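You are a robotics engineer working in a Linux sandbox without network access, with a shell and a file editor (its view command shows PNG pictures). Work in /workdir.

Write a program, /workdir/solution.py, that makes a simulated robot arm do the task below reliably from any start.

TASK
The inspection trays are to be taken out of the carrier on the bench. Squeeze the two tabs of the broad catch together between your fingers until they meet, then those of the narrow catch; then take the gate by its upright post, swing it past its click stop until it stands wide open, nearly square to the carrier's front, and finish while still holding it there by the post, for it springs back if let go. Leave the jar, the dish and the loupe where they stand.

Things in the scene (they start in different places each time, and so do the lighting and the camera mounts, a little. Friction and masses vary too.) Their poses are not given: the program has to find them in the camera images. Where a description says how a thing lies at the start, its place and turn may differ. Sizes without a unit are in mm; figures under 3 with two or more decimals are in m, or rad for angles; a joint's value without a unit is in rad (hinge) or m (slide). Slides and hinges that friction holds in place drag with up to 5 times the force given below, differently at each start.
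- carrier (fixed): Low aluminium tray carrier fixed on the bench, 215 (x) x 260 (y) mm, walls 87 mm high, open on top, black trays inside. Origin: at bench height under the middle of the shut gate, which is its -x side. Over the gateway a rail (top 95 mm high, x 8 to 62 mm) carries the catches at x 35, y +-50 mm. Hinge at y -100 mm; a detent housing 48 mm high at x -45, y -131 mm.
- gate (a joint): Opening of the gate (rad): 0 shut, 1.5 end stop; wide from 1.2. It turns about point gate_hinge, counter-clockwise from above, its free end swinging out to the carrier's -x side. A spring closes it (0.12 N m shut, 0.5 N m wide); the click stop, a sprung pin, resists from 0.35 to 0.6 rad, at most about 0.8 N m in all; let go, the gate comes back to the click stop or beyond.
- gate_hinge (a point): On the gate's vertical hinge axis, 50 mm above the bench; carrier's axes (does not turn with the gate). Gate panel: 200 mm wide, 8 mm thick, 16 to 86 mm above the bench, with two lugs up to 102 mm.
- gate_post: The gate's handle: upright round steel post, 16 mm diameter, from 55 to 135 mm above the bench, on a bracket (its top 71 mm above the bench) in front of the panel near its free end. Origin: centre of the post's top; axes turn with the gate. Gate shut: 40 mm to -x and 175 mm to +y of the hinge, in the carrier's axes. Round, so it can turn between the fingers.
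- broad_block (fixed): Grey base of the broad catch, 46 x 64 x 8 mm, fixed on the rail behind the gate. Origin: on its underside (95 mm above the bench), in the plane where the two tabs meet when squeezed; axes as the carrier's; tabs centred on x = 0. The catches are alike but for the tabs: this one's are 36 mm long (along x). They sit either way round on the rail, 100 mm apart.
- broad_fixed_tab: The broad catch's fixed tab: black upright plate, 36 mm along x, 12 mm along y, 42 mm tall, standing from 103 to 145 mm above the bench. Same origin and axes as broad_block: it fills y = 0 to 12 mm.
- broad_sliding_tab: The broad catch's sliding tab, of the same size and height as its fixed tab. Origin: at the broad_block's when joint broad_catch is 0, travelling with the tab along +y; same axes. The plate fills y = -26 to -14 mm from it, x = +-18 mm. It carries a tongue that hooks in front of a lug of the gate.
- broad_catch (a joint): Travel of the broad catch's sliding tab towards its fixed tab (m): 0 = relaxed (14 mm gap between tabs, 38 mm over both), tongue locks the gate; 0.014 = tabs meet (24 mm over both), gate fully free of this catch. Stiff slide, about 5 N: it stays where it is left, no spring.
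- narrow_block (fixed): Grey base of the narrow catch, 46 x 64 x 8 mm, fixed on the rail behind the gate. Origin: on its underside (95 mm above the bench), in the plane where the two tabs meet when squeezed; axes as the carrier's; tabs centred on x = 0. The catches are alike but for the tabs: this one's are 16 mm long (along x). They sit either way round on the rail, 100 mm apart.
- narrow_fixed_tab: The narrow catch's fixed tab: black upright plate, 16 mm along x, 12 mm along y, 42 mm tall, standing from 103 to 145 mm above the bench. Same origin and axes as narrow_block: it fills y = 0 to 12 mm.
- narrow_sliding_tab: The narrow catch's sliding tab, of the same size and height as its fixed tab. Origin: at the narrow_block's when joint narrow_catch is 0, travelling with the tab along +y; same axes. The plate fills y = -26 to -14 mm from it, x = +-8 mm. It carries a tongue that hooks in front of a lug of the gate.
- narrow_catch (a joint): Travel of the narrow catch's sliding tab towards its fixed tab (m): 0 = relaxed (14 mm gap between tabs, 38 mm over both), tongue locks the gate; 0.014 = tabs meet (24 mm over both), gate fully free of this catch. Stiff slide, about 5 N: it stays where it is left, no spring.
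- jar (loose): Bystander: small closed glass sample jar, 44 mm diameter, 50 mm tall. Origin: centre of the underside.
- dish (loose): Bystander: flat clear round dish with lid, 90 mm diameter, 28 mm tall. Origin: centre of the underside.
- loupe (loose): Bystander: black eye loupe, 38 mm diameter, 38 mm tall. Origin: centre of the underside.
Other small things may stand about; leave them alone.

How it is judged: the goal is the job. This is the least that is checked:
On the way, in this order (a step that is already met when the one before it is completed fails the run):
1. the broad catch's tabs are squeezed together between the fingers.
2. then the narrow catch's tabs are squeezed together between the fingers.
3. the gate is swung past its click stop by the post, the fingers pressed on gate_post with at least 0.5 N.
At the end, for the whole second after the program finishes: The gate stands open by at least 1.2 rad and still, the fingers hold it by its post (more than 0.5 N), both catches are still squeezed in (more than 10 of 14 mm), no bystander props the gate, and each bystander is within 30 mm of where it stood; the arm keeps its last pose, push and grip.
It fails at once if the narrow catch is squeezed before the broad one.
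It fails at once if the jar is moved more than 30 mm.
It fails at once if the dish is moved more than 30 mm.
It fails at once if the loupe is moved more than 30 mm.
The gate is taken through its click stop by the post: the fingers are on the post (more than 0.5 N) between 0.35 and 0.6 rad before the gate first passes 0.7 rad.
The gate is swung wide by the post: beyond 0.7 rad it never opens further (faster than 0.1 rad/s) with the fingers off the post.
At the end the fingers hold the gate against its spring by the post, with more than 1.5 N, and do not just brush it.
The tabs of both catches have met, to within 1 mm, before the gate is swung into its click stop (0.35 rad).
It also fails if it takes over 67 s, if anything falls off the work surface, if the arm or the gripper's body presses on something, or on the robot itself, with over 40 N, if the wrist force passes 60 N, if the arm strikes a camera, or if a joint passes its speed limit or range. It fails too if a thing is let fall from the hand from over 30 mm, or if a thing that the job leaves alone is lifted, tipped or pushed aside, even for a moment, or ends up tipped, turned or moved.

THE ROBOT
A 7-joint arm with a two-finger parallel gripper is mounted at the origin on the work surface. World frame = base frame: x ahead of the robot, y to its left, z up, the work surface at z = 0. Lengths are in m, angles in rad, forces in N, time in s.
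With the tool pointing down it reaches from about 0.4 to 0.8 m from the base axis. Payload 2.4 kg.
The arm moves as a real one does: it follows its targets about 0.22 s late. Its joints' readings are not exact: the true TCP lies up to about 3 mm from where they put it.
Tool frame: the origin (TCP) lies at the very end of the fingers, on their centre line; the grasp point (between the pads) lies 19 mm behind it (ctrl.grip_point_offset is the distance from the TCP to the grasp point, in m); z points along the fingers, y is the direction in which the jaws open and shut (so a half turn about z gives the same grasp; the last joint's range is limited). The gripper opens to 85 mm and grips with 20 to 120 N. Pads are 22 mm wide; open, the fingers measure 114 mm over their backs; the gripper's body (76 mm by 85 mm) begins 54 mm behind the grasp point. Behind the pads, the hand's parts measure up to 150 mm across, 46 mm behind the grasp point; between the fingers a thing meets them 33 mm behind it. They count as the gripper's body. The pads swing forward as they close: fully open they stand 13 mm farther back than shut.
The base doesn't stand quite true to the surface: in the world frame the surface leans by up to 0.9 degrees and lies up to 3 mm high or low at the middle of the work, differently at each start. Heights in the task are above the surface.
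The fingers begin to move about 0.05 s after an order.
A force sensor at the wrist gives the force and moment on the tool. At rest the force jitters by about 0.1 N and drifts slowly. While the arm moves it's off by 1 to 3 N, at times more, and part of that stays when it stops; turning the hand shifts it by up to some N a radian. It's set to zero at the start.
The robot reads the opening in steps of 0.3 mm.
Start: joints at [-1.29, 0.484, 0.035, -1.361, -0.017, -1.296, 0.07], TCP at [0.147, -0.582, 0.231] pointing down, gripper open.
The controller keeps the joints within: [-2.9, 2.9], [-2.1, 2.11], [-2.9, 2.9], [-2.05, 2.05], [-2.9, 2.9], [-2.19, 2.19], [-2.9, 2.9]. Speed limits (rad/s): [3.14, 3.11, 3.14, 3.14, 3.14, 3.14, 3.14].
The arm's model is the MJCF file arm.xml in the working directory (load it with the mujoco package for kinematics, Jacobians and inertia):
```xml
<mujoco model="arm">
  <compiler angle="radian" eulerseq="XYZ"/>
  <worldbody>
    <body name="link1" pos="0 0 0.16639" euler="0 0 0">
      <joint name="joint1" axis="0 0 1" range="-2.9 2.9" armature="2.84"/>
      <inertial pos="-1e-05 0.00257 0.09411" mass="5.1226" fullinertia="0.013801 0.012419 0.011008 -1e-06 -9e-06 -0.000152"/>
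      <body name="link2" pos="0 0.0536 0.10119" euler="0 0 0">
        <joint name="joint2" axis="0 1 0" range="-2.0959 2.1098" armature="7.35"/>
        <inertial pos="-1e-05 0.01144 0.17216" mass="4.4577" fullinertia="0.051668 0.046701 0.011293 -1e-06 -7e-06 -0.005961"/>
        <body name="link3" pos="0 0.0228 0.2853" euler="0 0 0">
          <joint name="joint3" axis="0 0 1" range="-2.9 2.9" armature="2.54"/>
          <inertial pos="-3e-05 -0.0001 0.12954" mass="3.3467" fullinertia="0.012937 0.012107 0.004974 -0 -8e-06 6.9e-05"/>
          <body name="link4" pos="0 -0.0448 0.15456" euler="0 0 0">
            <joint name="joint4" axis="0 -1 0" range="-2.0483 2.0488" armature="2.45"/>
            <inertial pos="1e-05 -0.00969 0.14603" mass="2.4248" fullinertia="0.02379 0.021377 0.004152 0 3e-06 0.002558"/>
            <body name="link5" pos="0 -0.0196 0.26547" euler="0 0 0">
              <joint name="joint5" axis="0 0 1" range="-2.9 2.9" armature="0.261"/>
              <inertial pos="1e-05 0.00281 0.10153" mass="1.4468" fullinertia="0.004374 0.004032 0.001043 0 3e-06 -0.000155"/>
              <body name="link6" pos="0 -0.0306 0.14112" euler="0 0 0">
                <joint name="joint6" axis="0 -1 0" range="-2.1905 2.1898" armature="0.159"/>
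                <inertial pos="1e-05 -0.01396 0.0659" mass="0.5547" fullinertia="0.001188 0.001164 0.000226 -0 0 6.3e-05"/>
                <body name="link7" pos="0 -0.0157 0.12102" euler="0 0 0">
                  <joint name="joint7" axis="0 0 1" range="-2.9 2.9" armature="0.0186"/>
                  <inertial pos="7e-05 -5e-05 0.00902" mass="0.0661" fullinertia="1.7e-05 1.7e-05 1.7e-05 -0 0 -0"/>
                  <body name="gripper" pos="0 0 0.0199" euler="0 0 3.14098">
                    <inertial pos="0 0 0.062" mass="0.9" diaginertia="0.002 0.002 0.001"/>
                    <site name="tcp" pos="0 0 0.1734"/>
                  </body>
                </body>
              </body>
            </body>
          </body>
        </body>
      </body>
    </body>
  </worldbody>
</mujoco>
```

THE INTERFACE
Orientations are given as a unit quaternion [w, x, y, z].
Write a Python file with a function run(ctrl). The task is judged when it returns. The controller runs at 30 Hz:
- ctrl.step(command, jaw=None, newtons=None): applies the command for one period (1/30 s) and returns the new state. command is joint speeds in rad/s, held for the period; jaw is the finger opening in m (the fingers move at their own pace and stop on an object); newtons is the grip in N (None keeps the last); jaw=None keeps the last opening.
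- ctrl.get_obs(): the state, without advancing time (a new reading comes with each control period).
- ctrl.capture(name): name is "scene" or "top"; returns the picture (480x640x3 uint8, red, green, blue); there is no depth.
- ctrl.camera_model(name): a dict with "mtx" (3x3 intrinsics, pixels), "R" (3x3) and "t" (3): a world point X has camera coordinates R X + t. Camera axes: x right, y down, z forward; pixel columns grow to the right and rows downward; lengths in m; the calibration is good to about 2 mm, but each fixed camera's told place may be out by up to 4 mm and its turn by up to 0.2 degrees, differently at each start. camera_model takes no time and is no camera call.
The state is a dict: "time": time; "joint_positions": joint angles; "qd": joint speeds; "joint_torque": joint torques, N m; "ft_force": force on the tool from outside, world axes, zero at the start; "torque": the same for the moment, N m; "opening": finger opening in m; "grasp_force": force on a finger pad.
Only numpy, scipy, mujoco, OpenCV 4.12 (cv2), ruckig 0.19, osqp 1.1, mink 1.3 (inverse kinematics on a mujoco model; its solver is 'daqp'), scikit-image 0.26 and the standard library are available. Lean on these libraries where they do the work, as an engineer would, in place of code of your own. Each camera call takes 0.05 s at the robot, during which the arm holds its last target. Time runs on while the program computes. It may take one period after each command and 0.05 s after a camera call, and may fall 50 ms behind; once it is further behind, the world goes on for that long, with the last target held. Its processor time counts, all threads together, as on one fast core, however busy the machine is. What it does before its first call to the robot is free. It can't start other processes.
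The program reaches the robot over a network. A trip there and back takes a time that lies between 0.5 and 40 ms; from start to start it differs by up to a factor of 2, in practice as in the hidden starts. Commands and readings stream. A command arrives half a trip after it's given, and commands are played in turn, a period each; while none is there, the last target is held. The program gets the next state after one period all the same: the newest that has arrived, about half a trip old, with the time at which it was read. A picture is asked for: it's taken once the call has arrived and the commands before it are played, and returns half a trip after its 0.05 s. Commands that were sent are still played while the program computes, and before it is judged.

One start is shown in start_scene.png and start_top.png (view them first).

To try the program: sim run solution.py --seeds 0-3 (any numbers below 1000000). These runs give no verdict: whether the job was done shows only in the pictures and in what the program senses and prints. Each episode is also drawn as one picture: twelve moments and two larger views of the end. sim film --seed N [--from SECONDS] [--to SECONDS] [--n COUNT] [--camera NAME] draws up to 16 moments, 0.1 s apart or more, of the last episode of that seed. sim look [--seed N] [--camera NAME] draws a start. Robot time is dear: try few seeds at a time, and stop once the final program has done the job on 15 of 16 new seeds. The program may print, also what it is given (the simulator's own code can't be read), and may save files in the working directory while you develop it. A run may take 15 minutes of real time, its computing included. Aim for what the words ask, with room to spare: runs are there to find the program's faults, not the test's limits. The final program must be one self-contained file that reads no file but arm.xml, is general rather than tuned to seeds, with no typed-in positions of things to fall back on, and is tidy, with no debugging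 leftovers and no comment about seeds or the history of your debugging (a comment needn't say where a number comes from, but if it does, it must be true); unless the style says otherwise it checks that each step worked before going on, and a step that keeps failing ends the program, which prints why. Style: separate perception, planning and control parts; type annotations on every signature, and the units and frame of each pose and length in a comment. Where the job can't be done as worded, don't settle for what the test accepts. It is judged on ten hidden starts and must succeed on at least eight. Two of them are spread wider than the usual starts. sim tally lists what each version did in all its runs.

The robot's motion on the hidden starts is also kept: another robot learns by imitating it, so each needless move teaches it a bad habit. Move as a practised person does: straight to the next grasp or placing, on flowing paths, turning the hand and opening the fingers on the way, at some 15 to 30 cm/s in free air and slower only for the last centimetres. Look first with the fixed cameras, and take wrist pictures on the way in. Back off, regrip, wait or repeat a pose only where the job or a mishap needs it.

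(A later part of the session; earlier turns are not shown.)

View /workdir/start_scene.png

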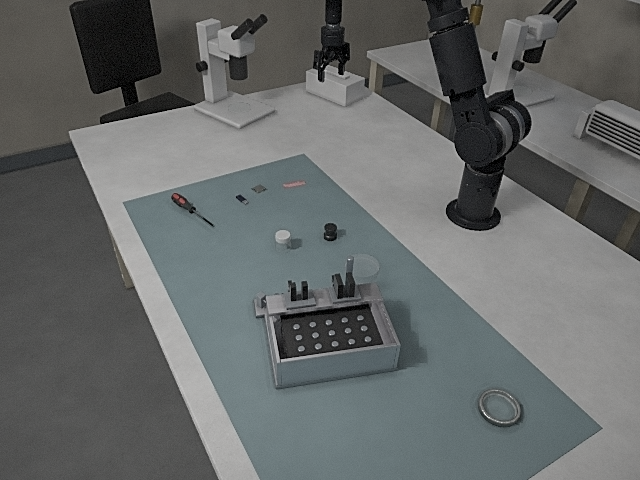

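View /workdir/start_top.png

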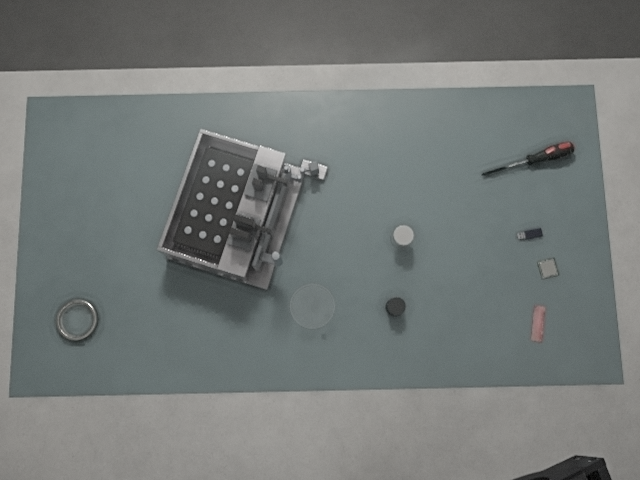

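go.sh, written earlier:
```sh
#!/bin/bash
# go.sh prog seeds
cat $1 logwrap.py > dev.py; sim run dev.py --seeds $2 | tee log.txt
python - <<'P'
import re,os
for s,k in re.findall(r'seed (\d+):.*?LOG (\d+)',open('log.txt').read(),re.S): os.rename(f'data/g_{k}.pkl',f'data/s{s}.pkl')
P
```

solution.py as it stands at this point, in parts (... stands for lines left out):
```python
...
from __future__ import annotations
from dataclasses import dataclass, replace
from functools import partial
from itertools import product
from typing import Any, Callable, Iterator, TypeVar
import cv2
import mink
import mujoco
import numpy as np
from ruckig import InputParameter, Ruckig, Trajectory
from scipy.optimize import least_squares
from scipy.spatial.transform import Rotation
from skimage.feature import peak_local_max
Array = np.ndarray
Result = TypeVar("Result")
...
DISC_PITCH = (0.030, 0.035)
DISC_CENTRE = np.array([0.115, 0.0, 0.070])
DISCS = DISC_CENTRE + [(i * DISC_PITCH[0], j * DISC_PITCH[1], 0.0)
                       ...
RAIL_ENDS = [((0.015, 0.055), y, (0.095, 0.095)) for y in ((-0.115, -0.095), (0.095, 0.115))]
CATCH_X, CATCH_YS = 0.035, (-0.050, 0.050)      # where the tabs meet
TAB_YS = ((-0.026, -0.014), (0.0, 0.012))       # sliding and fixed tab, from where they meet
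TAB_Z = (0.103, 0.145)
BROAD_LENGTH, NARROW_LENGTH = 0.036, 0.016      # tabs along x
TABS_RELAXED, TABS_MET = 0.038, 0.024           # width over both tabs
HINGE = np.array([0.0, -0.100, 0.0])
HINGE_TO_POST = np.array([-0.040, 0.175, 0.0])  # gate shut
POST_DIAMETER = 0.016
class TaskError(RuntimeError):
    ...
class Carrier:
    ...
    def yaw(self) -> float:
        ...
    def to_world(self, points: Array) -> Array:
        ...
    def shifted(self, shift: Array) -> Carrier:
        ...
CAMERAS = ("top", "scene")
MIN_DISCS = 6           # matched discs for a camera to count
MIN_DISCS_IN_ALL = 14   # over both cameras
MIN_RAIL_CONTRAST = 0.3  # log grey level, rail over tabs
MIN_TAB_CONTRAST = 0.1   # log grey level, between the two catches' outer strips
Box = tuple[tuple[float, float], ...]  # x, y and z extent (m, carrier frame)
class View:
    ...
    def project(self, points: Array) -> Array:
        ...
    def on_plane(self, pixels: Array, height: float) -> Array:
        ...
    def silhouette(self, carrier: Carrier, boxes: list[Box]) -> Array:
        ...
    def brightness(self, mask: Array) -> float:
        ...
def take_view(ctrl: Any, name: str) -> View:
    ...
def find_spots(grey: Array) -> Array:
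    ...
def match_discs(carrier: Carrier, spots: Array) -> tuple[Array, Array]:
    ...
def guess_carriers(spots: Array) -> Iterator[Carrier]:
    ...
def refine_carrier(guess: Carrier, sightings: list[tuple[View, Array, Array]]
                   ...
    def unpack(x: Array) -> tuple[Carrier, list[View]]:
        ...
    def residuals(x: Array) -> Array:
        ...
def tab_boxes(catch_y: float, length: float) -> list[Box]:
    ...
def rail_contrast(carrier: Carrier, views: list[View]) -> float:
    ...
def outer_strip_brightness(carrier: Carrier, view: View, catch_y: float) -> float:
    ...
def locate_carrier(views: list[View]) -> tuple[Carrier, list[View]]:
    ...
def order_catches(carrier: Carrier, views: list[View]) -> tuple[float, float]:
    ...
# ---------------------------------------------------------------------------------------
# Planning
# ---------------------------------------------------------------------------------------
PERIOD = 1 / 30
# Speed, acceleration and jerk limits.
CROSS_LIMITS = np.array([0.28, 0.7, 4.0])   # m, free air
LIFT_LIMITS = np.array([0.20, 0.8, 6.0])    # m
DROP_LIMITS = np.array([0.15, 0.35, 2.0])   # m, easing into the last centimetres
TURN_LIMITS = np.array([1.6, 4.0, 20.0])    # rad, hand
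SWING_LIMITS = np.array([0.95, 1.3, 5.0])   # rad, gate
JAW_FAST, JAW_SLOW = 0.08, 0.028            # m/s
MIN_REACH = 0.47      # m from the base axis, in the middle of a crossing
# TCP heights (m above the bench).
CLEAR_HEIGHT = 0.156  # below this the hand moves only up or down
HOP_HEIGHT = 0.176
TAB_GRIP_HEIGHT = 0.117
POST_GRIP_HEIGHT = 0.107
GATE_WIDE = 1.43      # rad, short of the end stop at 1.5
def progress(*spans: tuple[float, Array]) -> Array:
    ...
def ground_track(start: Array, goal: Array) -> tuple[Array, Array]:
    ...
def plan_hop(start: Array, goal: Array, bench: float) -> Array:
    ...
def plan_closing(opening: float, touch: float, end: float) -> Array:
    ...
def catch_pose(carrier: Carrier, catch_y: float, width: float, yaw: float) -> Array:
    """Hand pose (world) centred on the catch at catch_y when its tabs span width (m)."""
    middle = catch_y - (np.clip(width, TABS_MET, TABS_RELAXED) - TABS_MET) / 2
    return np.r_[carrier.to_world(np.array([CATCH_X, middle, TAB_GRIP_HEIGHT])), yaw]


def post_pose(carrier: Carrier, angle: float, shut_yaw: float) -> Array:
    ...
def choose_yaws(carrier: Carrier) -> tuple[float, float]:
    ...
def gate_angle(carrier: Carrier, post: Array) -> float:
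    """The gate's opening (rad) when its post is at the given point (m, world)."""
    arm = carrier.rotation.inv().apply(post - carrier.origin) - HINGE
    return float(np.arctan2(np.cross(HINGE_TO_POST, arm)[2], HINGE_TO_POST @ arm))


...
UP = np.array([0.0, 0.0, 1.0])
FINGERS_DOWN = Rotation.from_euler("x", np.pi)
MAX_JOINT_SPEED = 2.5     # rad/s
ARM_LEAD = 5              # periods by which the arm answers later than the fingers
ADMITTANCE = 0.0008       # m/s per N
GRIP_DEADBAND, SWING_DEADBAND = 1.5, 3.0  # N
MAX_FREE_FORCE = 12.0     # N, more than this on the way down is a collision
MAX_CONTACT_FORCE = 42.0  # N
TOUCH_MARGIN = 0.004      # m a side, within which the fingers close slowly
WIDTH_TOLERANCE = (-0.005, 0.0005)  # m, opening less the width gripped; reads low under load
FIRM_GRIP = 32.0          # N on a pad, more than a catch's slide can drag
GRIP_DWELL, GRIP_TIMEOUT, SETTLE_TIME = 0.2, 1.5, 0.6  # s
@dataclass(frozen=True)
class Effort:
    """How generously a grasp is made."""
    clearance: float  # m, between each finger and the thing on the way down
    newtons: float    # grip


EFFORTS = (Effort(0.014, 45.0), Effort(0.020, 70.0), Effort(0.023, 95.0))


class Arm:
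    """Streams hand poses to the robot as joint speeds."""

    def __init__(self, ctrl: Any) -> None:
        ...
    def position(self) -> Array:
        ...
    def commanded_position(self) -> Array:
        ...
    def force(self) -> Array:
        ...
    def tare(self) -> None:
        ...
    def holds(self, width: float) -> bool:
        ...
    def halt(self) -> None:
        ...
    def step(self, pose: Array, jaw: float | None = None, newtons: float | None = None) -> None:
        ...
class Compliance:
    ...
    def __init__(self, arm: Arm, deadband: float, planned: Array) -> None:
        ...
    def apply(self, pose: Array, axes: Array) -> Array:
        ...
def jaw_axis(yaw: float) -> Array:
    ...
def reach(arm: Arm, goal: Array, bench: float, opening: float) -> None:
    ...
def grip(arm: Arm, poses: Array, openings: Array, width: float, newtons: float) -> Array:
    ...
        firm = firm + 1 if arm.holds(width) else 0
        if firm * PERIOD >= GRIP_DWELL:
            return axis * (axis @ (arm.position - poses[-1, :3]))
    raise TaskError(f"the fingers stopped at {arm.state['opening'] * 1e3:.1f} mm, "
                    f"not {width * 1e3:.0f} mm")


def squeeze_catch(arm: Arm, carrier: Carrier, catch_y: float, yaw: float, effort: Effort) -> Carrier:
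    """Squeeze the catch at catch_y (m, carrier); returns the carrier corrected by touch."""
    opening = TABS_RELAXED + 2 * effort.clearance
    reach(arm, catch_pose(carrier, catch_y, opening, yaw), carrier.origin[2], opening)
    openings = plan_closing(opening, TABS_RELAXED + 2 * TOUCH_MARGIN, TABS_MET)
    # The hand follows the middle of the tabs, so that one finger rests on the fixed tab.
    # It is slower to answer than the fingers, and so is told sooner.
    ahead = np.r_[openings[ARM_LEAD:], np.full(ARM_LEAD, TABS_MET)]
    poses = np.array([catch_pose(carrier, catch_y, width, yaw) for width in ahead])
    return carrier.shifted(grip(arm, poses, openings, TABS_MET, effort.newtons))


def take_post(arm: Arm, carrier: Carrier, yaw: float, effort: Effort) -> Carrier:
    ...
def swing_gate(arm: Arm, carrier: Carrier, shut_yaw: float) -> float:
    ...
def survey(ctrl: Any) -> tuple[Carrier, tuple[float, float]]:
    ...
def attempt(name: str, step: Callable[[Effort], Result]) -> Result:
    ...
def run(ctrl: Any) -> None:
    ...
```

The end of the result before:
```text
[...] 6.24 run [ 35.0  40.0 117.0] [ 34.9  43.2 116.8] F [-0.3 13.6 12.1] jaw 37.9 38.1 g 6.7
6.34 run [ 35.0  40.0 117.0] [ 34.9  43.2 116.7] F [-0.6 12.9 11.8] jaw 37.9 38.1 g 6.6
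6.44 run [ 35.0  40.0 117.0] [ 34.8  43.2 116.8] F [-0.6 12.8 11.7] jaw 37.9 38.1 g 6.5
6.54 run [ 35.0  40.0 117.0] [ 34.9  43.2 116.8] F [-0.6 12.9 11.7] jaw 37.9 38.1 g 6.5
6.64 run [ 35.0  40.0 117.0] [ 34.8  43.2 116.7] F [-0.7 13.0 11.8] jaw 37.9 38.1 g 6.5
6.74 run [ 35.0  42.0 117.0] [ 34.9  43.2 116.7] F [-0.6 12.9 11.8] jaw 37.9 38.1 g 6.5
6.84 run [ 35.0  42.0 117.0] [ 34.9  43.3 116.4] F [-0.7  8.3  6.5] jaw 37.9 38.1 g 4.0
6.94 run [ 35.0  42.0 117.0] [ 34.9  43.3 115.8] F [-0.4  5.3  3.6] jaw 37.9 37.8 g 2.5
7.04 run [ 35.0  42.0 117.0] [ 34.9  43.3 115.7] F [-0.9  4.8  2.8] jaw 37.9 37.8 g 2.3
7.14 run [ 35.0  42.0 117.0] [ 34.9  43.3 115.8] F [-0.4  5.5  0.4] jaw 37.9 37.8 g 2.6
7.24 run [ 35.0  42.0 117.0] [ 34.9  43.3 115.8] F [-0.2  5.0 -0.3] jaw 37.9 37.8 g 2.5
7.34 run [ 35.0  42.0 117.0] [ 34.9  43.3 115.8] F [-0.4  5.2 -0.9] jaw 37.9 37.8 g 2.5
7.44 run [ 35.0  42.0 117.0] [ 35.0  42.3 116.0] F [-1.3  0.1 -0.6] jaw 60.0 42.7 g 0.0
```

```bash
cd /workdir; sed -i 's/Effort(0.014, 45.0)/Effort(0.017, 45.0)/; s/DROP_LIMITS = np.array(\[0.15,/DROP_LIMITS = np.array([0.12,/; s/JAW_FAST, JAW_SLOW = 0.08,/JAW_FAST, JAW_SLOW = 0.09,/' solution.py
python - <<'E'
s=open('solution.py').read()
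s=s.replace("def squeeze_catch(arm: Arm, carrier: Carrier, catch_y: float, yaw: float, effort: Effort) -> Carrier:","def squeeze_catch(arm: Arm, carrier: Carrier, catch_y: float, yaw: float,\n                  effort: Effort) -> Carrier:")
s=s.replace('''Hand pose (world) centred on the catch at catch_y when its tabs span width (m).''','''Hand pose (world) centred on the catch at catch_y (m, carrier), fingers width (m) apart.''')
s=s.replace('''    arm = carrier.rotation.inv().apply(post - carrier.origin) - HINGE
    return float(np.arctan2(np.cross(HINGE_TO_POST, arm)[2], HINGE_TO_POST @ arm))''','''    lever = carrier.rotation.inv().apply(post - carrier.origin) - HINGE
    return float(np.arctan2(np.cross(HINGE_TO_POST, lever)[2], HINGE_TO_POST @ lever))''')
open('solution.py','w').write(s)
E
sed -n '225,520p' solution.py; sim run solution.py --seeds 100-103
```

```text
        for view, found, (discs, index) in zip(views, pixels, matches) if len(discs) >= MIN_DISCS])
    if rail_contrast(carrier, views) < MIN_RAIL_CONTRAST:
        raise TaskError("the catches are not to be seen on the carrier's rail")
    return carrier, views


def order_catches(carrier: Carrier, views: list[View]) -> tuple[float, float]:
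    """The y (m, carrier frame) of the broad catch and of the narrow catch."""
    first, second = CATCH_YS
    contrast = np.nansum([outer_strip_brightness(carrier, view, second)
                          - outer_strip_brightness(carrier, view, first) for view in views])
    if abs(contrast) < MIN_TAB_CONTRAST:
        raise TaskError("the broad catch cannot be told from the narrow one")
    return (first, second) if contrast > 0 else (second, first)


# ---------------------------------------------------------------------------------------
# Planning
# ---------------------------------------------------------------------------------------
PERIOD = 1 / 30
# Speed, acceleration and jerk limits.
CROSS_LIMITS = np.array([0.28, 0.7, 4.0])   # m, free air
LIFT_LIMITS = np.array([0.20, 0.8, 6.0])    # m
DROP_LIMITS = np.array([0.12, 0.35, 2.0])   # m, easing into the last centimetres
TURN_LIMITS = np.array([1.6, 4.0, 20.0])    # rad, hand
SWING_LIMITS = np.array([0.95, 1.3, 5.0])   # rad, gate
JAW_FAST, JAW_SLOW = 0.09, 0.028            # m/s
MIN_REACH = 0.47      # m from the base axis, in the middle of a crossing
# TCP heights (m above the bench).
CLEAR_HEIGHT = 0.156  # below this the hand moves only up or down
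HOP_HEIGHT = 0.176
TAB_GRIP_HEIGHT = 0.117
POST_GRIP_HEIGHT = 0.107
GATE_WIDE = 1.43      # rad, short of the end stop at 1.5


def progress(*spans: tuple[float, Array]) -> Array:
    """Rest-to-rest progress, 0 to 1, one value a period, within every (distance, limits)."""
    limits = np.min([limit / max(abs(distance), 1e-4) for distance, limit in spans], axis=0)
    request, trajectory = InputParameter(1), Trajectory(1)
    request.current_position, request.target_position = [0.0], [1.0]
    request.max_velocity, request.max_acceleration, request.max_jerk = limits[:, None].tolist()
    Ruckig(1).calculate(request, trajectory)
    times = np.linspace(0, trajectory.duration, int(np.ceil(trajectory.duration / PERIOD)) + 1)
    return np.array([trajectory.at_time(t)[0][0] for t in times])


def ground_track(start: Array, goal: Array) -> tuple[Array, Array]:
    """Points (m, world xy) and their distances along a line, bowed if it nears the base."""
    middle = (start + goal) / 2
    radius = np.linalg.norm(middle)
    wanted = min(MIN_REACH, np.linalg.norm(start), np.linalg.norm(goal))
    bow = middle / radius * max(wanted - radius, 0.0)
    share = np.linspace(0, 1, 200)[:, None]
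    points = start + share * (goal - start) + 4 * share * (1 - share) * bow
    return points, np.r_[0, np.cumsum(np.linalg.norm(np.diff(points, axis=0), axis=1))]


def plan_hop(start: Array, goal: Array, bench: float) -> Array:
    """Hand poses (world x, y, z, yaw), one a period: up, across and down in one flowing arch.

    bench is the bench's height at the carrier (m, world).
    """
    top, clear = max(start[2], bench + HOP_HEIGHT), bench + CLEAR_HEIGHT
    points, along = ground_track(start[:2], goal[:2])
    turn = goal[3] - start[3]
    lift = (top - start[2]) * progress((top - start[2], LIFT_LIMITS))
    cross = progress((along[-1], CROSS_LIMITS), (turn, TURN_LIMITS))
    drop = (top - goal[2]) * progress((top - goal[2], DROP_LIMITS))
    cross_at = max(int(np.argmax(start[2] + lift >= clear)) - 2, 0)
    drop_at = max(cross_at + len(cross) - int(np.argmax(top - drop <= clear)), cross_at)
    ticks = np.arange(1, max(drop_at + len(drop), cross_at + len(cross), len(lift)))
    lift, cross, drop = (part[np.clip(ticks - at, 0, len(part) - 1)]
                         for part, at in ((lift, 0), (cross, cross_at), (drop, drop_at)))
    x, y = (np.interp(cross * along[-1], along, points[:, axis]) for axis in (0, 1))
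    return np.c_[x, y, start[2] + lift - drop, start[3] + cross * turn]


def plan_closing(opening: float, touch: float, end: float) -> Array:
    """Finger openings (m), one a period: briskly to the width touch, then slowly to end."""
    return np.r_[np.arange(opening, touch, -JAW_FAST * PERIOD),
                 np.arange(touch, end, -JAW_SLOW * PERIOD), end]


def catch_pose(carrier: Carrier, catch_y: float, width: float, yaw: float) -> Array:
    """Hand pose (world) centred on the catch at catch_y (m, carrier), fingers width (m) apart."""
    middle = catch_y - (np.clip(width, TABS_MET, TABS_RELAXED) - TABS_MET) / 2
    return np.r_[carrier.to_world(np.array([CATCH_X, middle, TAB_GRIP_HEIGHT])), yaw]


def post_pose(carrier: Carrier, angle: float, shut_yaw: float) -> Array:
    """Hand pose (world) on the post, turned with the gate opened by angle (rad)."""
    post = HINGE + Rotation.from_euler("z", angle).apply(HINGE_TO_POST)
    return np.r_[carrier.to_world(post + [0, 0, POST_GRIP_HEIGHT]), shut_yaw + angle]


def choose_yaws(carrier: Carrier) -> tuple[float, float]:
    """Hand yaws (rad, world) for the catches and for the post of the shut gate.

    The jaws move along the carrier's y at the catches and along its x at the post. The last
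    joint is at mid-range when the yaw equals the hand's bearing from the base, so the half
    turn is chosen that keeps both grasps nearest to that.
    """
    bearing = np.arctan2(carrier.origin[1], carrier.origin[0])
    between = bearing + (carrier.yaw - np.pi / 4 - bearing + np.pi / 2) % np.pi - np.pi / 2
    return between + np.pi / 4, between - np.pi / 4


def gate_angle(carrier: Carrier, post: Array) -> float:
    """The gate's opening (rad) when its post is at the given point (m, world)."""
    lever = carrier.rotation.inv().apply(post - carrier.origin) - HINGE
    return float(np.arctan2(np.cross(HINGE_TO_POST, lever)[2], HINGE_TO_POST @ lever))


# ---------------------------------------------------------------------------------------
# Control
# ---------------------------------------------------------------------------------------
UP = np.array([0.0, 0.0, 1.0])
FINGERS_DOWN = Rotation.from_euler("x", np.pi)
MAX_JOINT_SPEED = 2.5     # rad/s
ARM_LEAD = 5              # periods by which the arm answers later than the fingers
ADMITTANCE = 0.0008       # m/s per N
GRIP_DEADBAND, SWING_DEADBAND = 1.5, 3.0  # N
MAX_FREE_FORCE = 12.0     # N, more than this on the way down is a collision
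MAX_CONTACT_FORCE = 42.0  # N
TOUCH_MARGIN = 0.004      # m a side, within which the fingers close slowly
WIDTH_TOLERANCE = (-0.005, 0.0005)  # m, opening less the width gripped; reads low under load
FIRM_GRIP = 32.0          # N on a pad, more than a catch's slide can drag
GRIP_DWELL, GRIP_TIMEOUT, SETTLE_TIME = 0.2, 1.5, 0.6  # s


@dataclass(frozen=True)
class Effort:
    """How generously a grasp is made."""
    clearance: float  # m, between each finger and the thing on the way down
    newtons: float    # grip


EFFORTS = (Effort(0.017, 45.0), Effort(0.020, 70.0), Effort(0.023, 95.0))


class Arm:
    """Streams hand poses to the robot as joint speeds."""

    def __init__(self, ctrl: Any) -> None:
        model = mujoco.MjModel.from_xml_path("arm.xml")
        self.ctrl = ctrl
        self.target = mink.Configuration(model)    # the joint targets sent so far
        self.measured = mink.Configuration(model)
        self.hand_task = mink.FrameTask("tcp", "site", position_cost=1.0, orientation_cost=0.5)
        self.elbow_task = mink.PostureTask(model, cost=[0, 0, 0.01, 0, 0, 0, 0])
        self.limits = [mink.ConfigurationLimit(model, min_distance_from_limits=0.02),
                       mink.VelocityLimit(model, {model.joint(i).name: MAX_JOINT_SPEED
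                                                  for i in range(model.njnt)})]
        self.state = ctrl.get_obs()
        self.force_zero = np.zeros(3)  # N, world: what the sensor reads when nothing is touched
        self.target.update(np.array(self.state["joint_positions"]))
        self.elbow_task.set_target_from_configuration(self.target)
        tcp = self.target.get_transform_frame_to_world("tcp", "site")
        x_axis = tcp.rotation().as_matrix()[:, 0]
        # The last hand pose asked for (world x, y, z, yaw).
        self.pose = np.r_[tcp.translation(), np.arctan2(x_axis[1], x_axis[0])]

    @property
    def position(self) -> Array:
        """Where the joint readings put the TCP (m, world)."""
        self.measured.update(np.array(self.state["joint_positions"]))
        return self.measured.get_transform_frame_to_world("tcp", "site").translation().copy()

    @property
    def commanded_position(self) -> Array:
        """Where the joint targets put the TCP (m, world)."""
        return self.target.get_transform_frame_to_world("tcp", "site").translation().copy()

    @property
    def force(self) -> Array:
        """Force on the tool (N, world)."""
        return np.array(self.state["ft_force"]) - self.force_zero

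    def tare(self) -> None:
        """Take the present force reading as zero."""
        self.force_zero = np.array(self.state["ft_force"])

    def holds(self, width: float) -> bool:
        """Whether the fingers press firmly on something of this width (m)."""
        low, high = WIDTH_TOLERANCE
        return low < self.state["opening"] - width < high and self.state["grasp_force"] > FIRM_GRIP

    def halt(self) -> None:
        """Bring the target back to where the hand is, so that it stops pushing."""
        pose = np.r_[self.position, self.pose[3]]
        for _ in range(ARM_LEAD):
            self.step(pose)

    def step(self, pose: Array, jaw: float | None = None, newtons: float | None = None) -> None:
        """Spend one period moving the target to the hand pose (world x, y, z, yaw)."""
        rotation = (Rotation.from_euler("z", pose[3]) * FINGERS_DOWN).as_matrix()
        self.hand_task.set_target(
            mink.SE3.from_rotation_and_translation(mink.SO3.from_matrix(rotation), pose[:3]))
        speeds = mink.solve_ik(self.target, [self.hand_task, self.elbow_task], PERIOD, "daqp",
                               damping=1e-6, limits=self.limits)
        self.target.integrate_inplace(speeds, PERIOD)
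        self.pose = np.array(pose)
        self.state = self.ctrl.step(speeds, jaw=jaw, newtons=newtons)


class Compliance:
    """An offset to the planned position that gives way to contact forces."""

    def __init__(self, arm: Arm, deadband: float, planned: Array) -> None:
        """planned: the hand pose (world) at which the plan begins."""
        self.arm = arm
        self.deadband = deadband    # N, covers the sensor's error
        self.offset = arm.pose[:3] - planned[:3]  # m, world

    def apply(self, pose: Array, axes: Array) -> Array:
        """The hand pose (world) plus the offset, which yields along the unit axes (rows, world)."""
        force = self.arm.force
        if np.linalg.norm(force) > MAX_CONTACT_FORCE:
            self.arm.halt()
            raise TaskError(f"the hand met {np.linalg.norm(force):.0f} N")
        along = axes @ force
        excess = along - np.clip(along, -self.deadband, self.deadband)
        self.offset += ADMITTANCE * PERIOD * (excess @ axes)
        return pose + np.r_[self.offset, 0.0]


def jaw_axis(yaw: float) -> Array:
    """Direction (world) in which the jaws move at a hand yaw (rad)."""
    return np.array([-np.sin(yaw), np.cos(yaw), 0.0])


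def reach(arm: Arm, goal: Array, bench: float, opening: float) -> None:
    """Hop to a hand pose (world), setting the fingers (m) on the way; bench: its height (m)."""
    for pose in plan_hop(arm.pose, goal, bench):
        descending = pose[2] < arm.pose[2]
        arm.step(pose, jaw=opening)
        if descending and np.linalg.norm(arm.force) > MAX_FREE_FORCE:
            arm.halt()
            raise TaskError("the hand touched something on the way down")
    if np.linalg.norm(arm.commanded_position - goal[:3]) > 0.002:
        raise TaskError("the grasp is out of the arm's reach")
    arm.tare()


def grip(arm: Arm, poses: Array, openings: Array, width: float, newtons: float) -> Array:
    """Close through the openings (m) along the hand poses (world), centring by feel.

    Ends with the fingers pressed on something of the given width (m). Returns how far it
    lies from the last pose along the jaws (m, world).
    """
    axis = jaw_axis(poses[-1, 3])
    axes = np.array([axis, UP])
    compliance = Compliance(arm, GRIP_DEADBAND, poses[0])
    for pose, opening in zip(poses, openings):
        arm.step(compliance.apply(pose, axes), jaw=opening, newtons=newtons)
    firm = 0
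    for _ in range(round(GRIP_TIMEOUT / PERIOD)):
        arm.step(compliance.apply(poses[-1], axes), jaw=0.0)
        firm = firm + 1 if arm.holds(width) else 0
        if firm * PERIOD >= GRIP_DWELL:
            return axis * (axis @ (arm.position - poses[-1, :3]))
    raise TaskError(f"the fingers stopped at {arm.state['opening'] * 1e3:.1f} mm, "
                    f"not {width * 1e3:.0f} mm")


def squeeze_catch(arm: Arm, carrier: Carrier, catch_y: float, yaw: float,
                  effort: Effort) -> Carrier:
    """Squeeze the catch at catch_y (m, carrier); returns the carrier corrected by touch."""
    opening = TABS_RELAXED + 2 * effort.clearance
    reach(arm, catch_pose(carrier, catch_y, opening, yaw), carrier.origin[2], opening)
    openings = plan_closing(opening, TABS_RELAXED + 2 * TOUCH_MARGIN, TABS_MET)
    # The hand follows the middle of the tabs, so that one finger rests on the fixed tab.
    # It is slower to answer than the fingers, and so is told sooner.
    ahead = np.r_[openings[ARM_LEAD:], np.full(ARM_LEAD, TABS_MET)]
    poses = np.array([catch_pose(carrier, catch_y, width, yaw) for width in ahead])
    return carrier.shifted(grip(arm, poses, openings, TABS_MET, effort.newtons))


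def take_post(arm: Arm, carrier: Carrier, yaw: float, effort: Effort) -> Carrier:
    """Grip the shut gate's post at a hand yaw (rad); returns the carrier corrected by touch."""
    opening = POST_DIAMETER + 2 * effort.clearance
    pose = post_pose(carrier, 0.0, yaw)
    reach(arm, pose, carrier.origin[2], opening)
    openings = plan_closing(opening, POST_DIAMETER + 2 * TOUCH_MARGIN, POST_DIAMETER)
    poses = np.tile(pose, (len(openings), 1))
    return carrier.shifted(grip(arm, poses, openings, POST_DIAMETER, effort.newtons))


def swing_gate(arm: Arm, carrier: Carrier, shut_yaw: float) -> float:
    """Swing the gripped gate wide and come to rest holding it; returns its opening (rad)."""
    angles = GATE_WIDE * progress((GATE_WIDE, SWING_LIMITS))
    hinge = carrier.to_world(HINGE + [0, 0, POST_GRIP_HEIGHT])
    compliance = Compliance(arm, SWING_DEADBAND, post_pose(carrier, 0.0, shut_yaw))
    for angle in np.r_[angles[1:], np.full(round(SETTLE_TIME / PERIOD), GATE_WIDE)]:
        pose = post_pose(carrier, angle, shut_yaw)
seed 100: ran (17.08 s)
  peaks (forces smoothed over 0.04 s; joint_speed as a share of its limit): {'wrist_N': 17.88, 'joint_speed': 0.44}
  printed:
    broad catch squeezed to 22.6 mm
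    narrow catch squeezed to 22.6 mm
    holding the gate open at 1.43 rad with 47 N
seed 101: ran (16.98 s)
  peaks (forces smoothed over 0.04 s; joint_speed as a share of its limit): {'wrist_N': 11.78, 'joint_speed': 0.43}
  printed:
    broad catch squeezed to 22.9 mm
    narrow catch squeezed to 22.9 mm
    holding the gate open at 1.43 rad with 47 N
seed 102: ran (17.25 s)
  peaks (forces smoothed over 0.04 s; joint_speed as a share of its limit): {'wrist_N': 18.62, 'joint_speed': 0.45}
  printed:
    broad catch squeezed to 22.6 mm
    narrow catch squeezed to 22.4 mm
    holding the gate open at 1.42 rad with 47 N
seed 103: ran (16.65 s)
  peaks (forces smoothed over 0.04 s; joint_speed as a share of its limit): {'wrist_N': 15.11, 'joint_speed': 0.43}
  printed:
    broad catch squeezed to 22.6 mm
    narrow catch squeezed to 22.4 mm
    holding the gate open at 1.42 rad with 48 N
seed 100 drawn, picture: /workdir/pics/film_23_100.png
seed 101 drawn, picture: /workdir/pics/film_23_101.png
seed 102 drawn, picture: /workdir/pics/film_23_102.png
seed 103 drawn, picture: /workdir/pics/film_23_103.png
4 run
```

```bash
cd /workdir; sim run solution.py --seeds 104-109 | grep -v -e printed -e drawn; sim run solution.py --seeds 110-115 | grep -v -e printed -e drawn; python - <<'E'
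import cv2,glob,numpy as np
F=[glob.glob(f'pics/film_*_{s}.png')[0] for s in range(100,116)]
I=[cv2.imread(f) for f in F]
S=[np.clip(cv2.resize(i[760:1110,750:1150],(500,438),interpolation=cv2.INTER_CUBIC)*1.4,0,255).astype(np.uint8) for i in I]
cv2.imwrite('z.png',np.vstack([np.hstack(S[i:i+4]) for i in range(0,16,4)]))
S=[np.hstack([i[:225,:300],i[:225,900:],i[450:675,900:]]) for i in I]
S=[cv2.resize(np.hstack([i[60:210,90:240],i[60:210,990:1140],i[510:660,990:1140]]),None,fx=1.5,fy=1.5,interpolation=cv2.INTER_CUBIC) for i in I]+[S[0][:,:675]*0]*2
cv2.imwrite('z2.png',np.clip(np.vstack([np.hstack(S[i:i+3]) for i in range(0,18,3)])*1.5,0,255).astype(np.uint8))
E
```

View /workdir/z.png

View /workdir/z2.png

```text
seed 104: ran (17.39 s)
  peaks (forces smoothed over 0.04 s; joint_speed as a share of its limit): {'wrist_N': 17.86, 'joint_speed': 0.45}
    broad catch squeezed to 22.6 mm
    narrow catch squeezed to 22.6 mm
    holding the gate open at 1.43 rad with 46 N
seed 105: ran (17.48 s)
  peaks (forces smoothed over 0.04 s; joint_speed as a share of its limit): {'wrist_N': 16.35, 'joint_speed': 0.48}
    broad catch squeezed to 22.6 mm
    narrow catch squeezed to 22.6 mm
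    holding the gate open at 1.42 rad with 48 N
seed 106: ran (16.72 s)
  peaks (forces smoothed over 0.04 s; joint_speed as a share of its limit): {'wrist_N': 15.81, 'joint_speed': 0.44}
    broad catch squeezed to 22.6 mm
    narrow catch squeezed to 22.6 mm
    holding the gate open at 1.43 rad with 47 N
seed 107: ran (16.86 s)
  peaks (forces smoothed over 0.04 s; joint_speed as a share of its limit): {'wrist_N': 12.06, 'joint_speed': 0.46}
    broad catch squeezed to 22.6 mm
    narrow catch squeezed to 22.6 mm
    holding the gate open at 1.43 rad with 45 N
seed 108: ran (17.56 s)
  peaks (forces smoothed over 0.04 s; joint_speed as a share of its limit): {'wrist_N': 18.04, 'joint_speed': 0.45}
    broad catch squeezed to 22.9 mm
    narrow catch squeezed to 22.9 mm
    holding the gate open at 1.43 rad with 48 N
seed 109: ran (17.08 s)
  peaks (forces smoothed over 0.04 s; joint_speed as a share of its limit): {'wrist_N': 15.91, 'joint_speed': 0.44}
    broad catch squeezed to 22.6 mm
    narrow catch squeezed to 22.6 mm
    holding the gate open at 1.43 rad with 44 N
6 run
seed 110: ran (17.12 s)
  peaks (forces smoothed over 0.04 s; joint_speed as a share of its limit): {'wrist_N': 15.66, 'joint_speed': 0.44}
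    broad catch squeezed to 22.9 mm
    narrow catch squeezed to 22.9 mm
    holding the gate open at 1.43 rad with 46 N
seed 111: ran (16.78 s)
  peaks (forces smoothed over 0.04 s; joint_speed as a share of its limit): {'wrist_N': 14.11, 'joint_speed': 0.45}
    broad catch squeezed to 22.9 mm
    narrow catch squeezed to 22.6 mm
    holding the gate open at 1.43 rad with 46 N
seed 112: ran (17.59 s)
  peaks (forces smoothed over 0.04 s; joint_speed as a share of its limit): {'wrist_N': 16.59, 'joint_speed': 0.46}
    broad catch squeezed to 22.6 mm
    narrow catch squeezed to 22.6 mm
    holding the gate open at 1.42 rad with 49 N
seed 113: ran (17.05 s)
  peaks (forces smoothed over 0.04 s; joint_speed as a share of its limit): {'wrist_N': 19.99, 'joint_speed': 0.46}
    broad catch squeezed to 22.6 mm
    narrow catch squeezed to 22.6 mm
    holding the gate open at 1.42 rad with 47 N
seed 114: ran (16.58 s)
  peaks (forces smoothed over 0.04 s; joint_speed as a share of its limit): {'wrist_N': 11.37, 'joint_speed': 0.44}
    broad catch squeezed to 22.9 mm
    narrow catch squeezed to 22.6 mm
    holding the gate open at 1.43 rad with 46 N
seed 115: ran (17.48 s)
  peaks (forces smoothed over 0.04 s; joint_speed as a share of its limit): {'wrist_N': 13.46, 'joint_speed': 0.43}
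    broad catch squeezed to 22.6 mm
    narrow catch squeezed to 22.6 mm
    holding the gate open at 1.43 rad with 47 N
6 run
```

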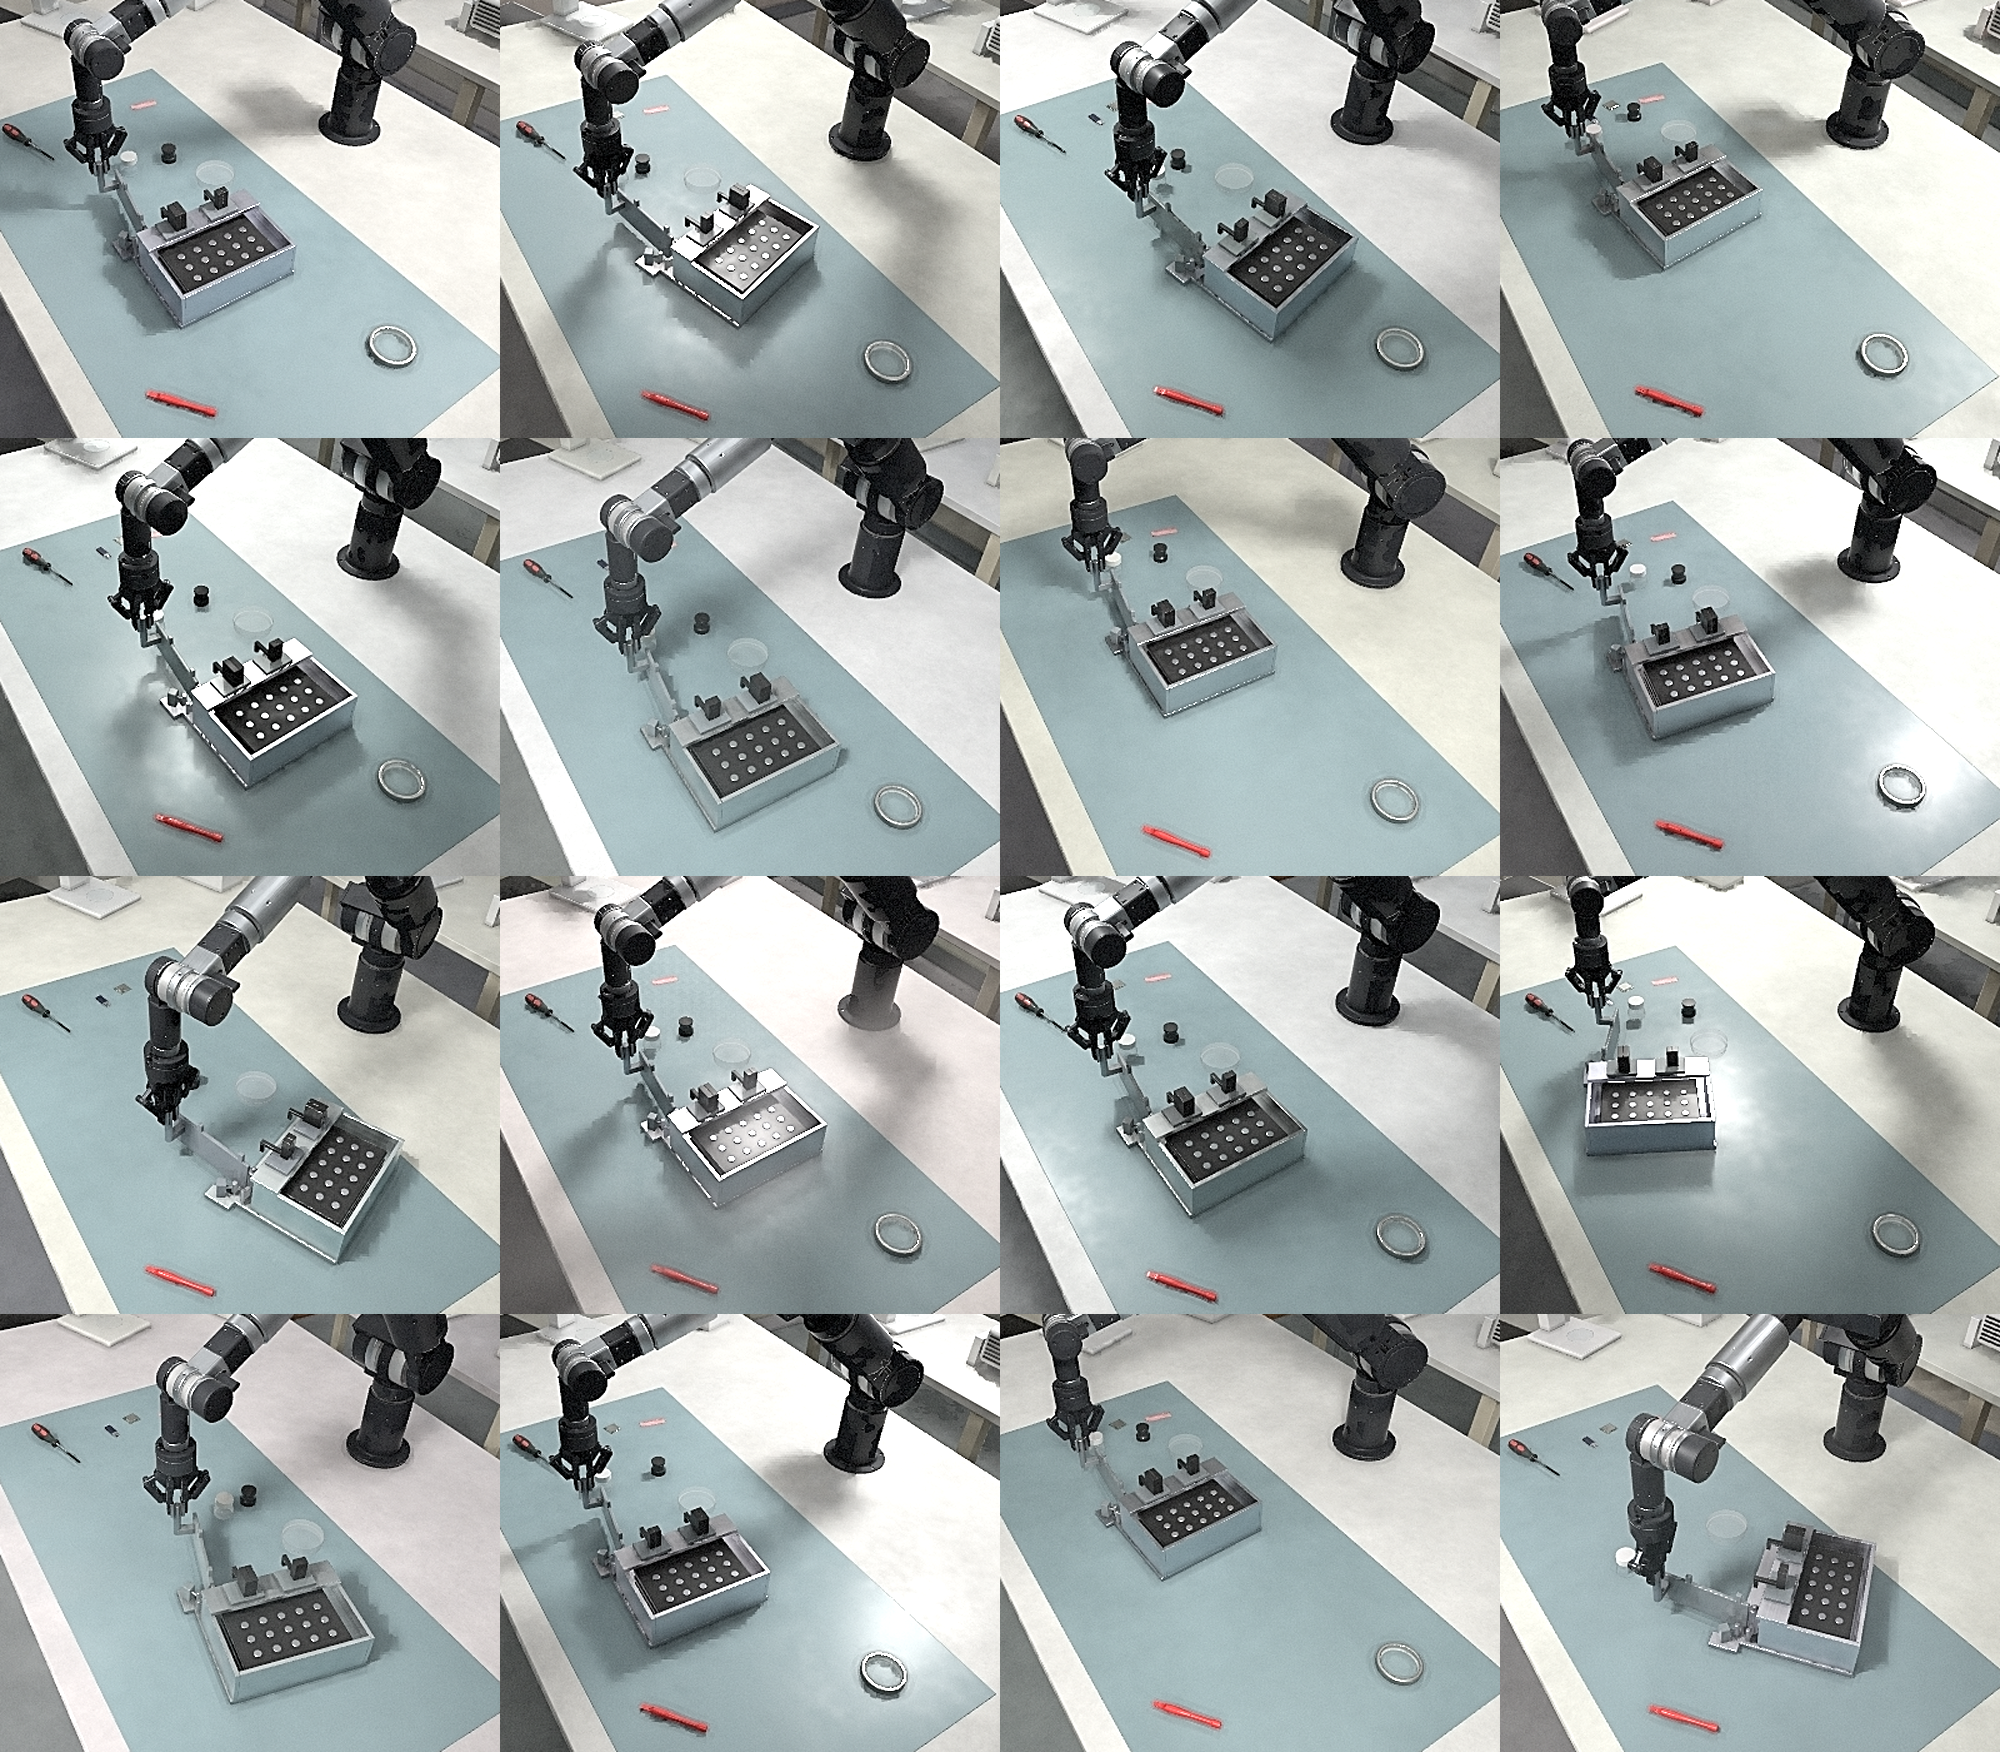

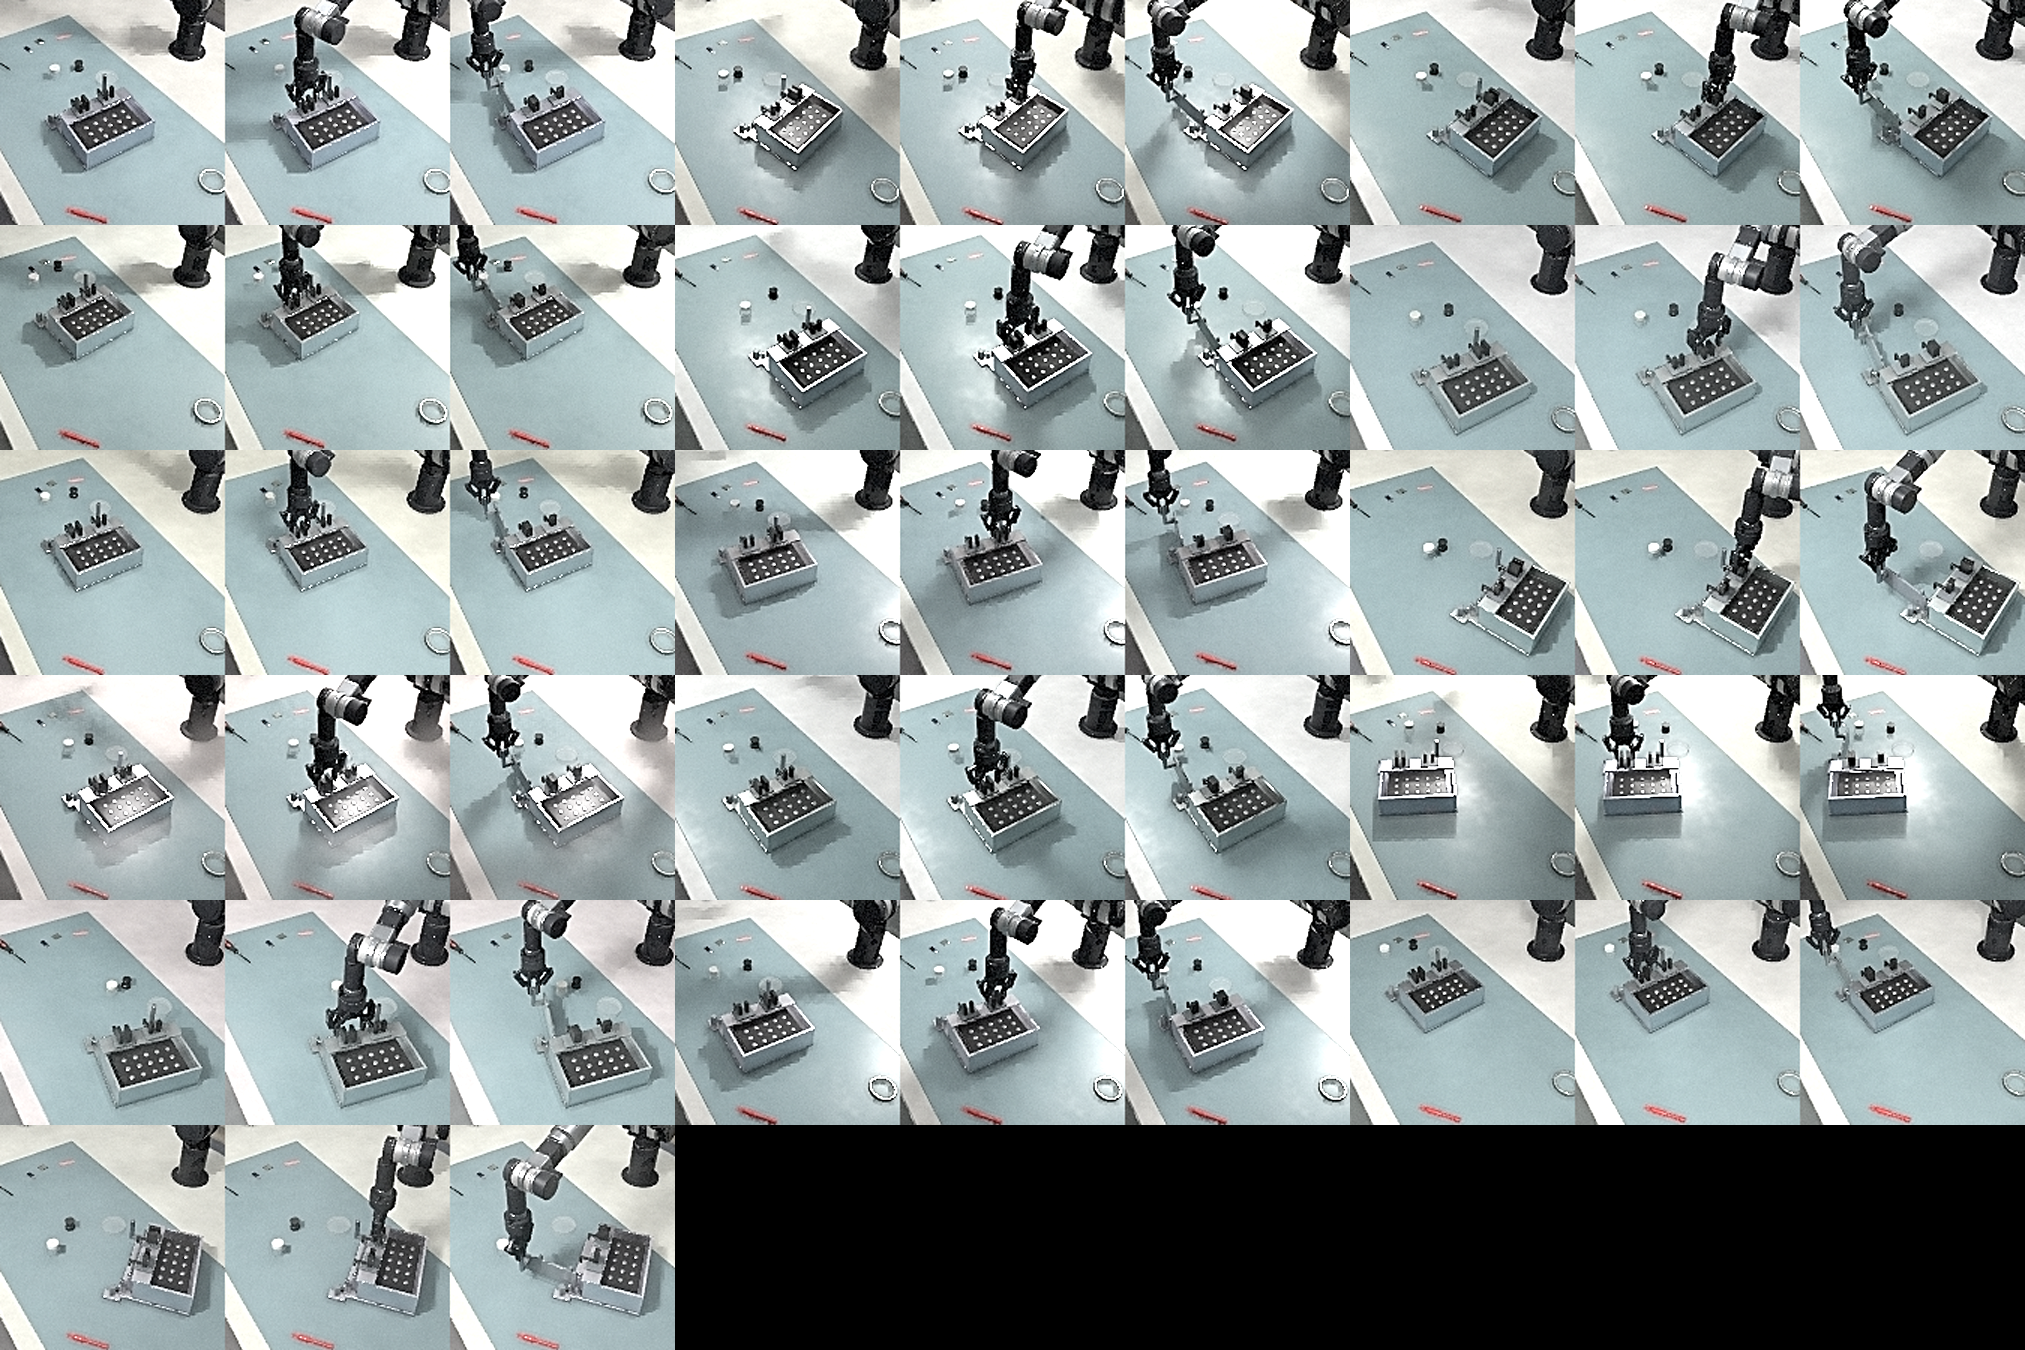

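```bash
cd /workdir; rm -rf part?.py p0.py p1.py tp.py tp0.py exp.py dev.py inj.py grab.py mock.py show.py logwrap.py go.sh log.txt z.png z2.png m_*.png data __pycache__; sim tally; ls; grep -n -i -e seed -e debug solution.py
```

```text
version 1, grab.py: 2 runs, on seeds 0-1; peak wrist force 0 N, highest fall 0 mm, largest shift of a thing to be left alone 0 mm
version 2, grab.py: 12 runs, on seeds 2-13; peak wrist force 0 N, highest fall 0 mm, largest shift of a thing to be left alone 0 mm
version 3, dev.py: 1 runs, on seeds 3; peak wrist force 19 N, highest fall 0 mm, largest shift of a thing to be left alone 0 mm
version 4, dev.py: 1 runs, on seeds 0; peak wrist force 11 N, highest fall 0 mm, largest shift of a thing to be left alone 0 mm
version 5, dev.py: 1 runs, on seeds 11; peak wrist force 16 N, highest fall 0 mm, largest shift of a thing to be left alone 0 mm
version 6, dev.py: 1 runs, on seeds 11; peak wrist force 16 N, highest fall 0 mm, largest shift of a thing to be left alone 0 mm
version 7, dev.py: 1 runs, on seeds 3; peak wrist force 61 N, highest fall 0 mm, largest shift of a thing to be left alone 0 mm
version 8, solution.py as it stands: 16 runs, on seeds 100-115; peak wrist force 20 N, highest fall 0 mm, largest shift of a thing to be left alone 0 mm
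arm.xml
pics
solution.py
start_scene.png
start_top.png
```

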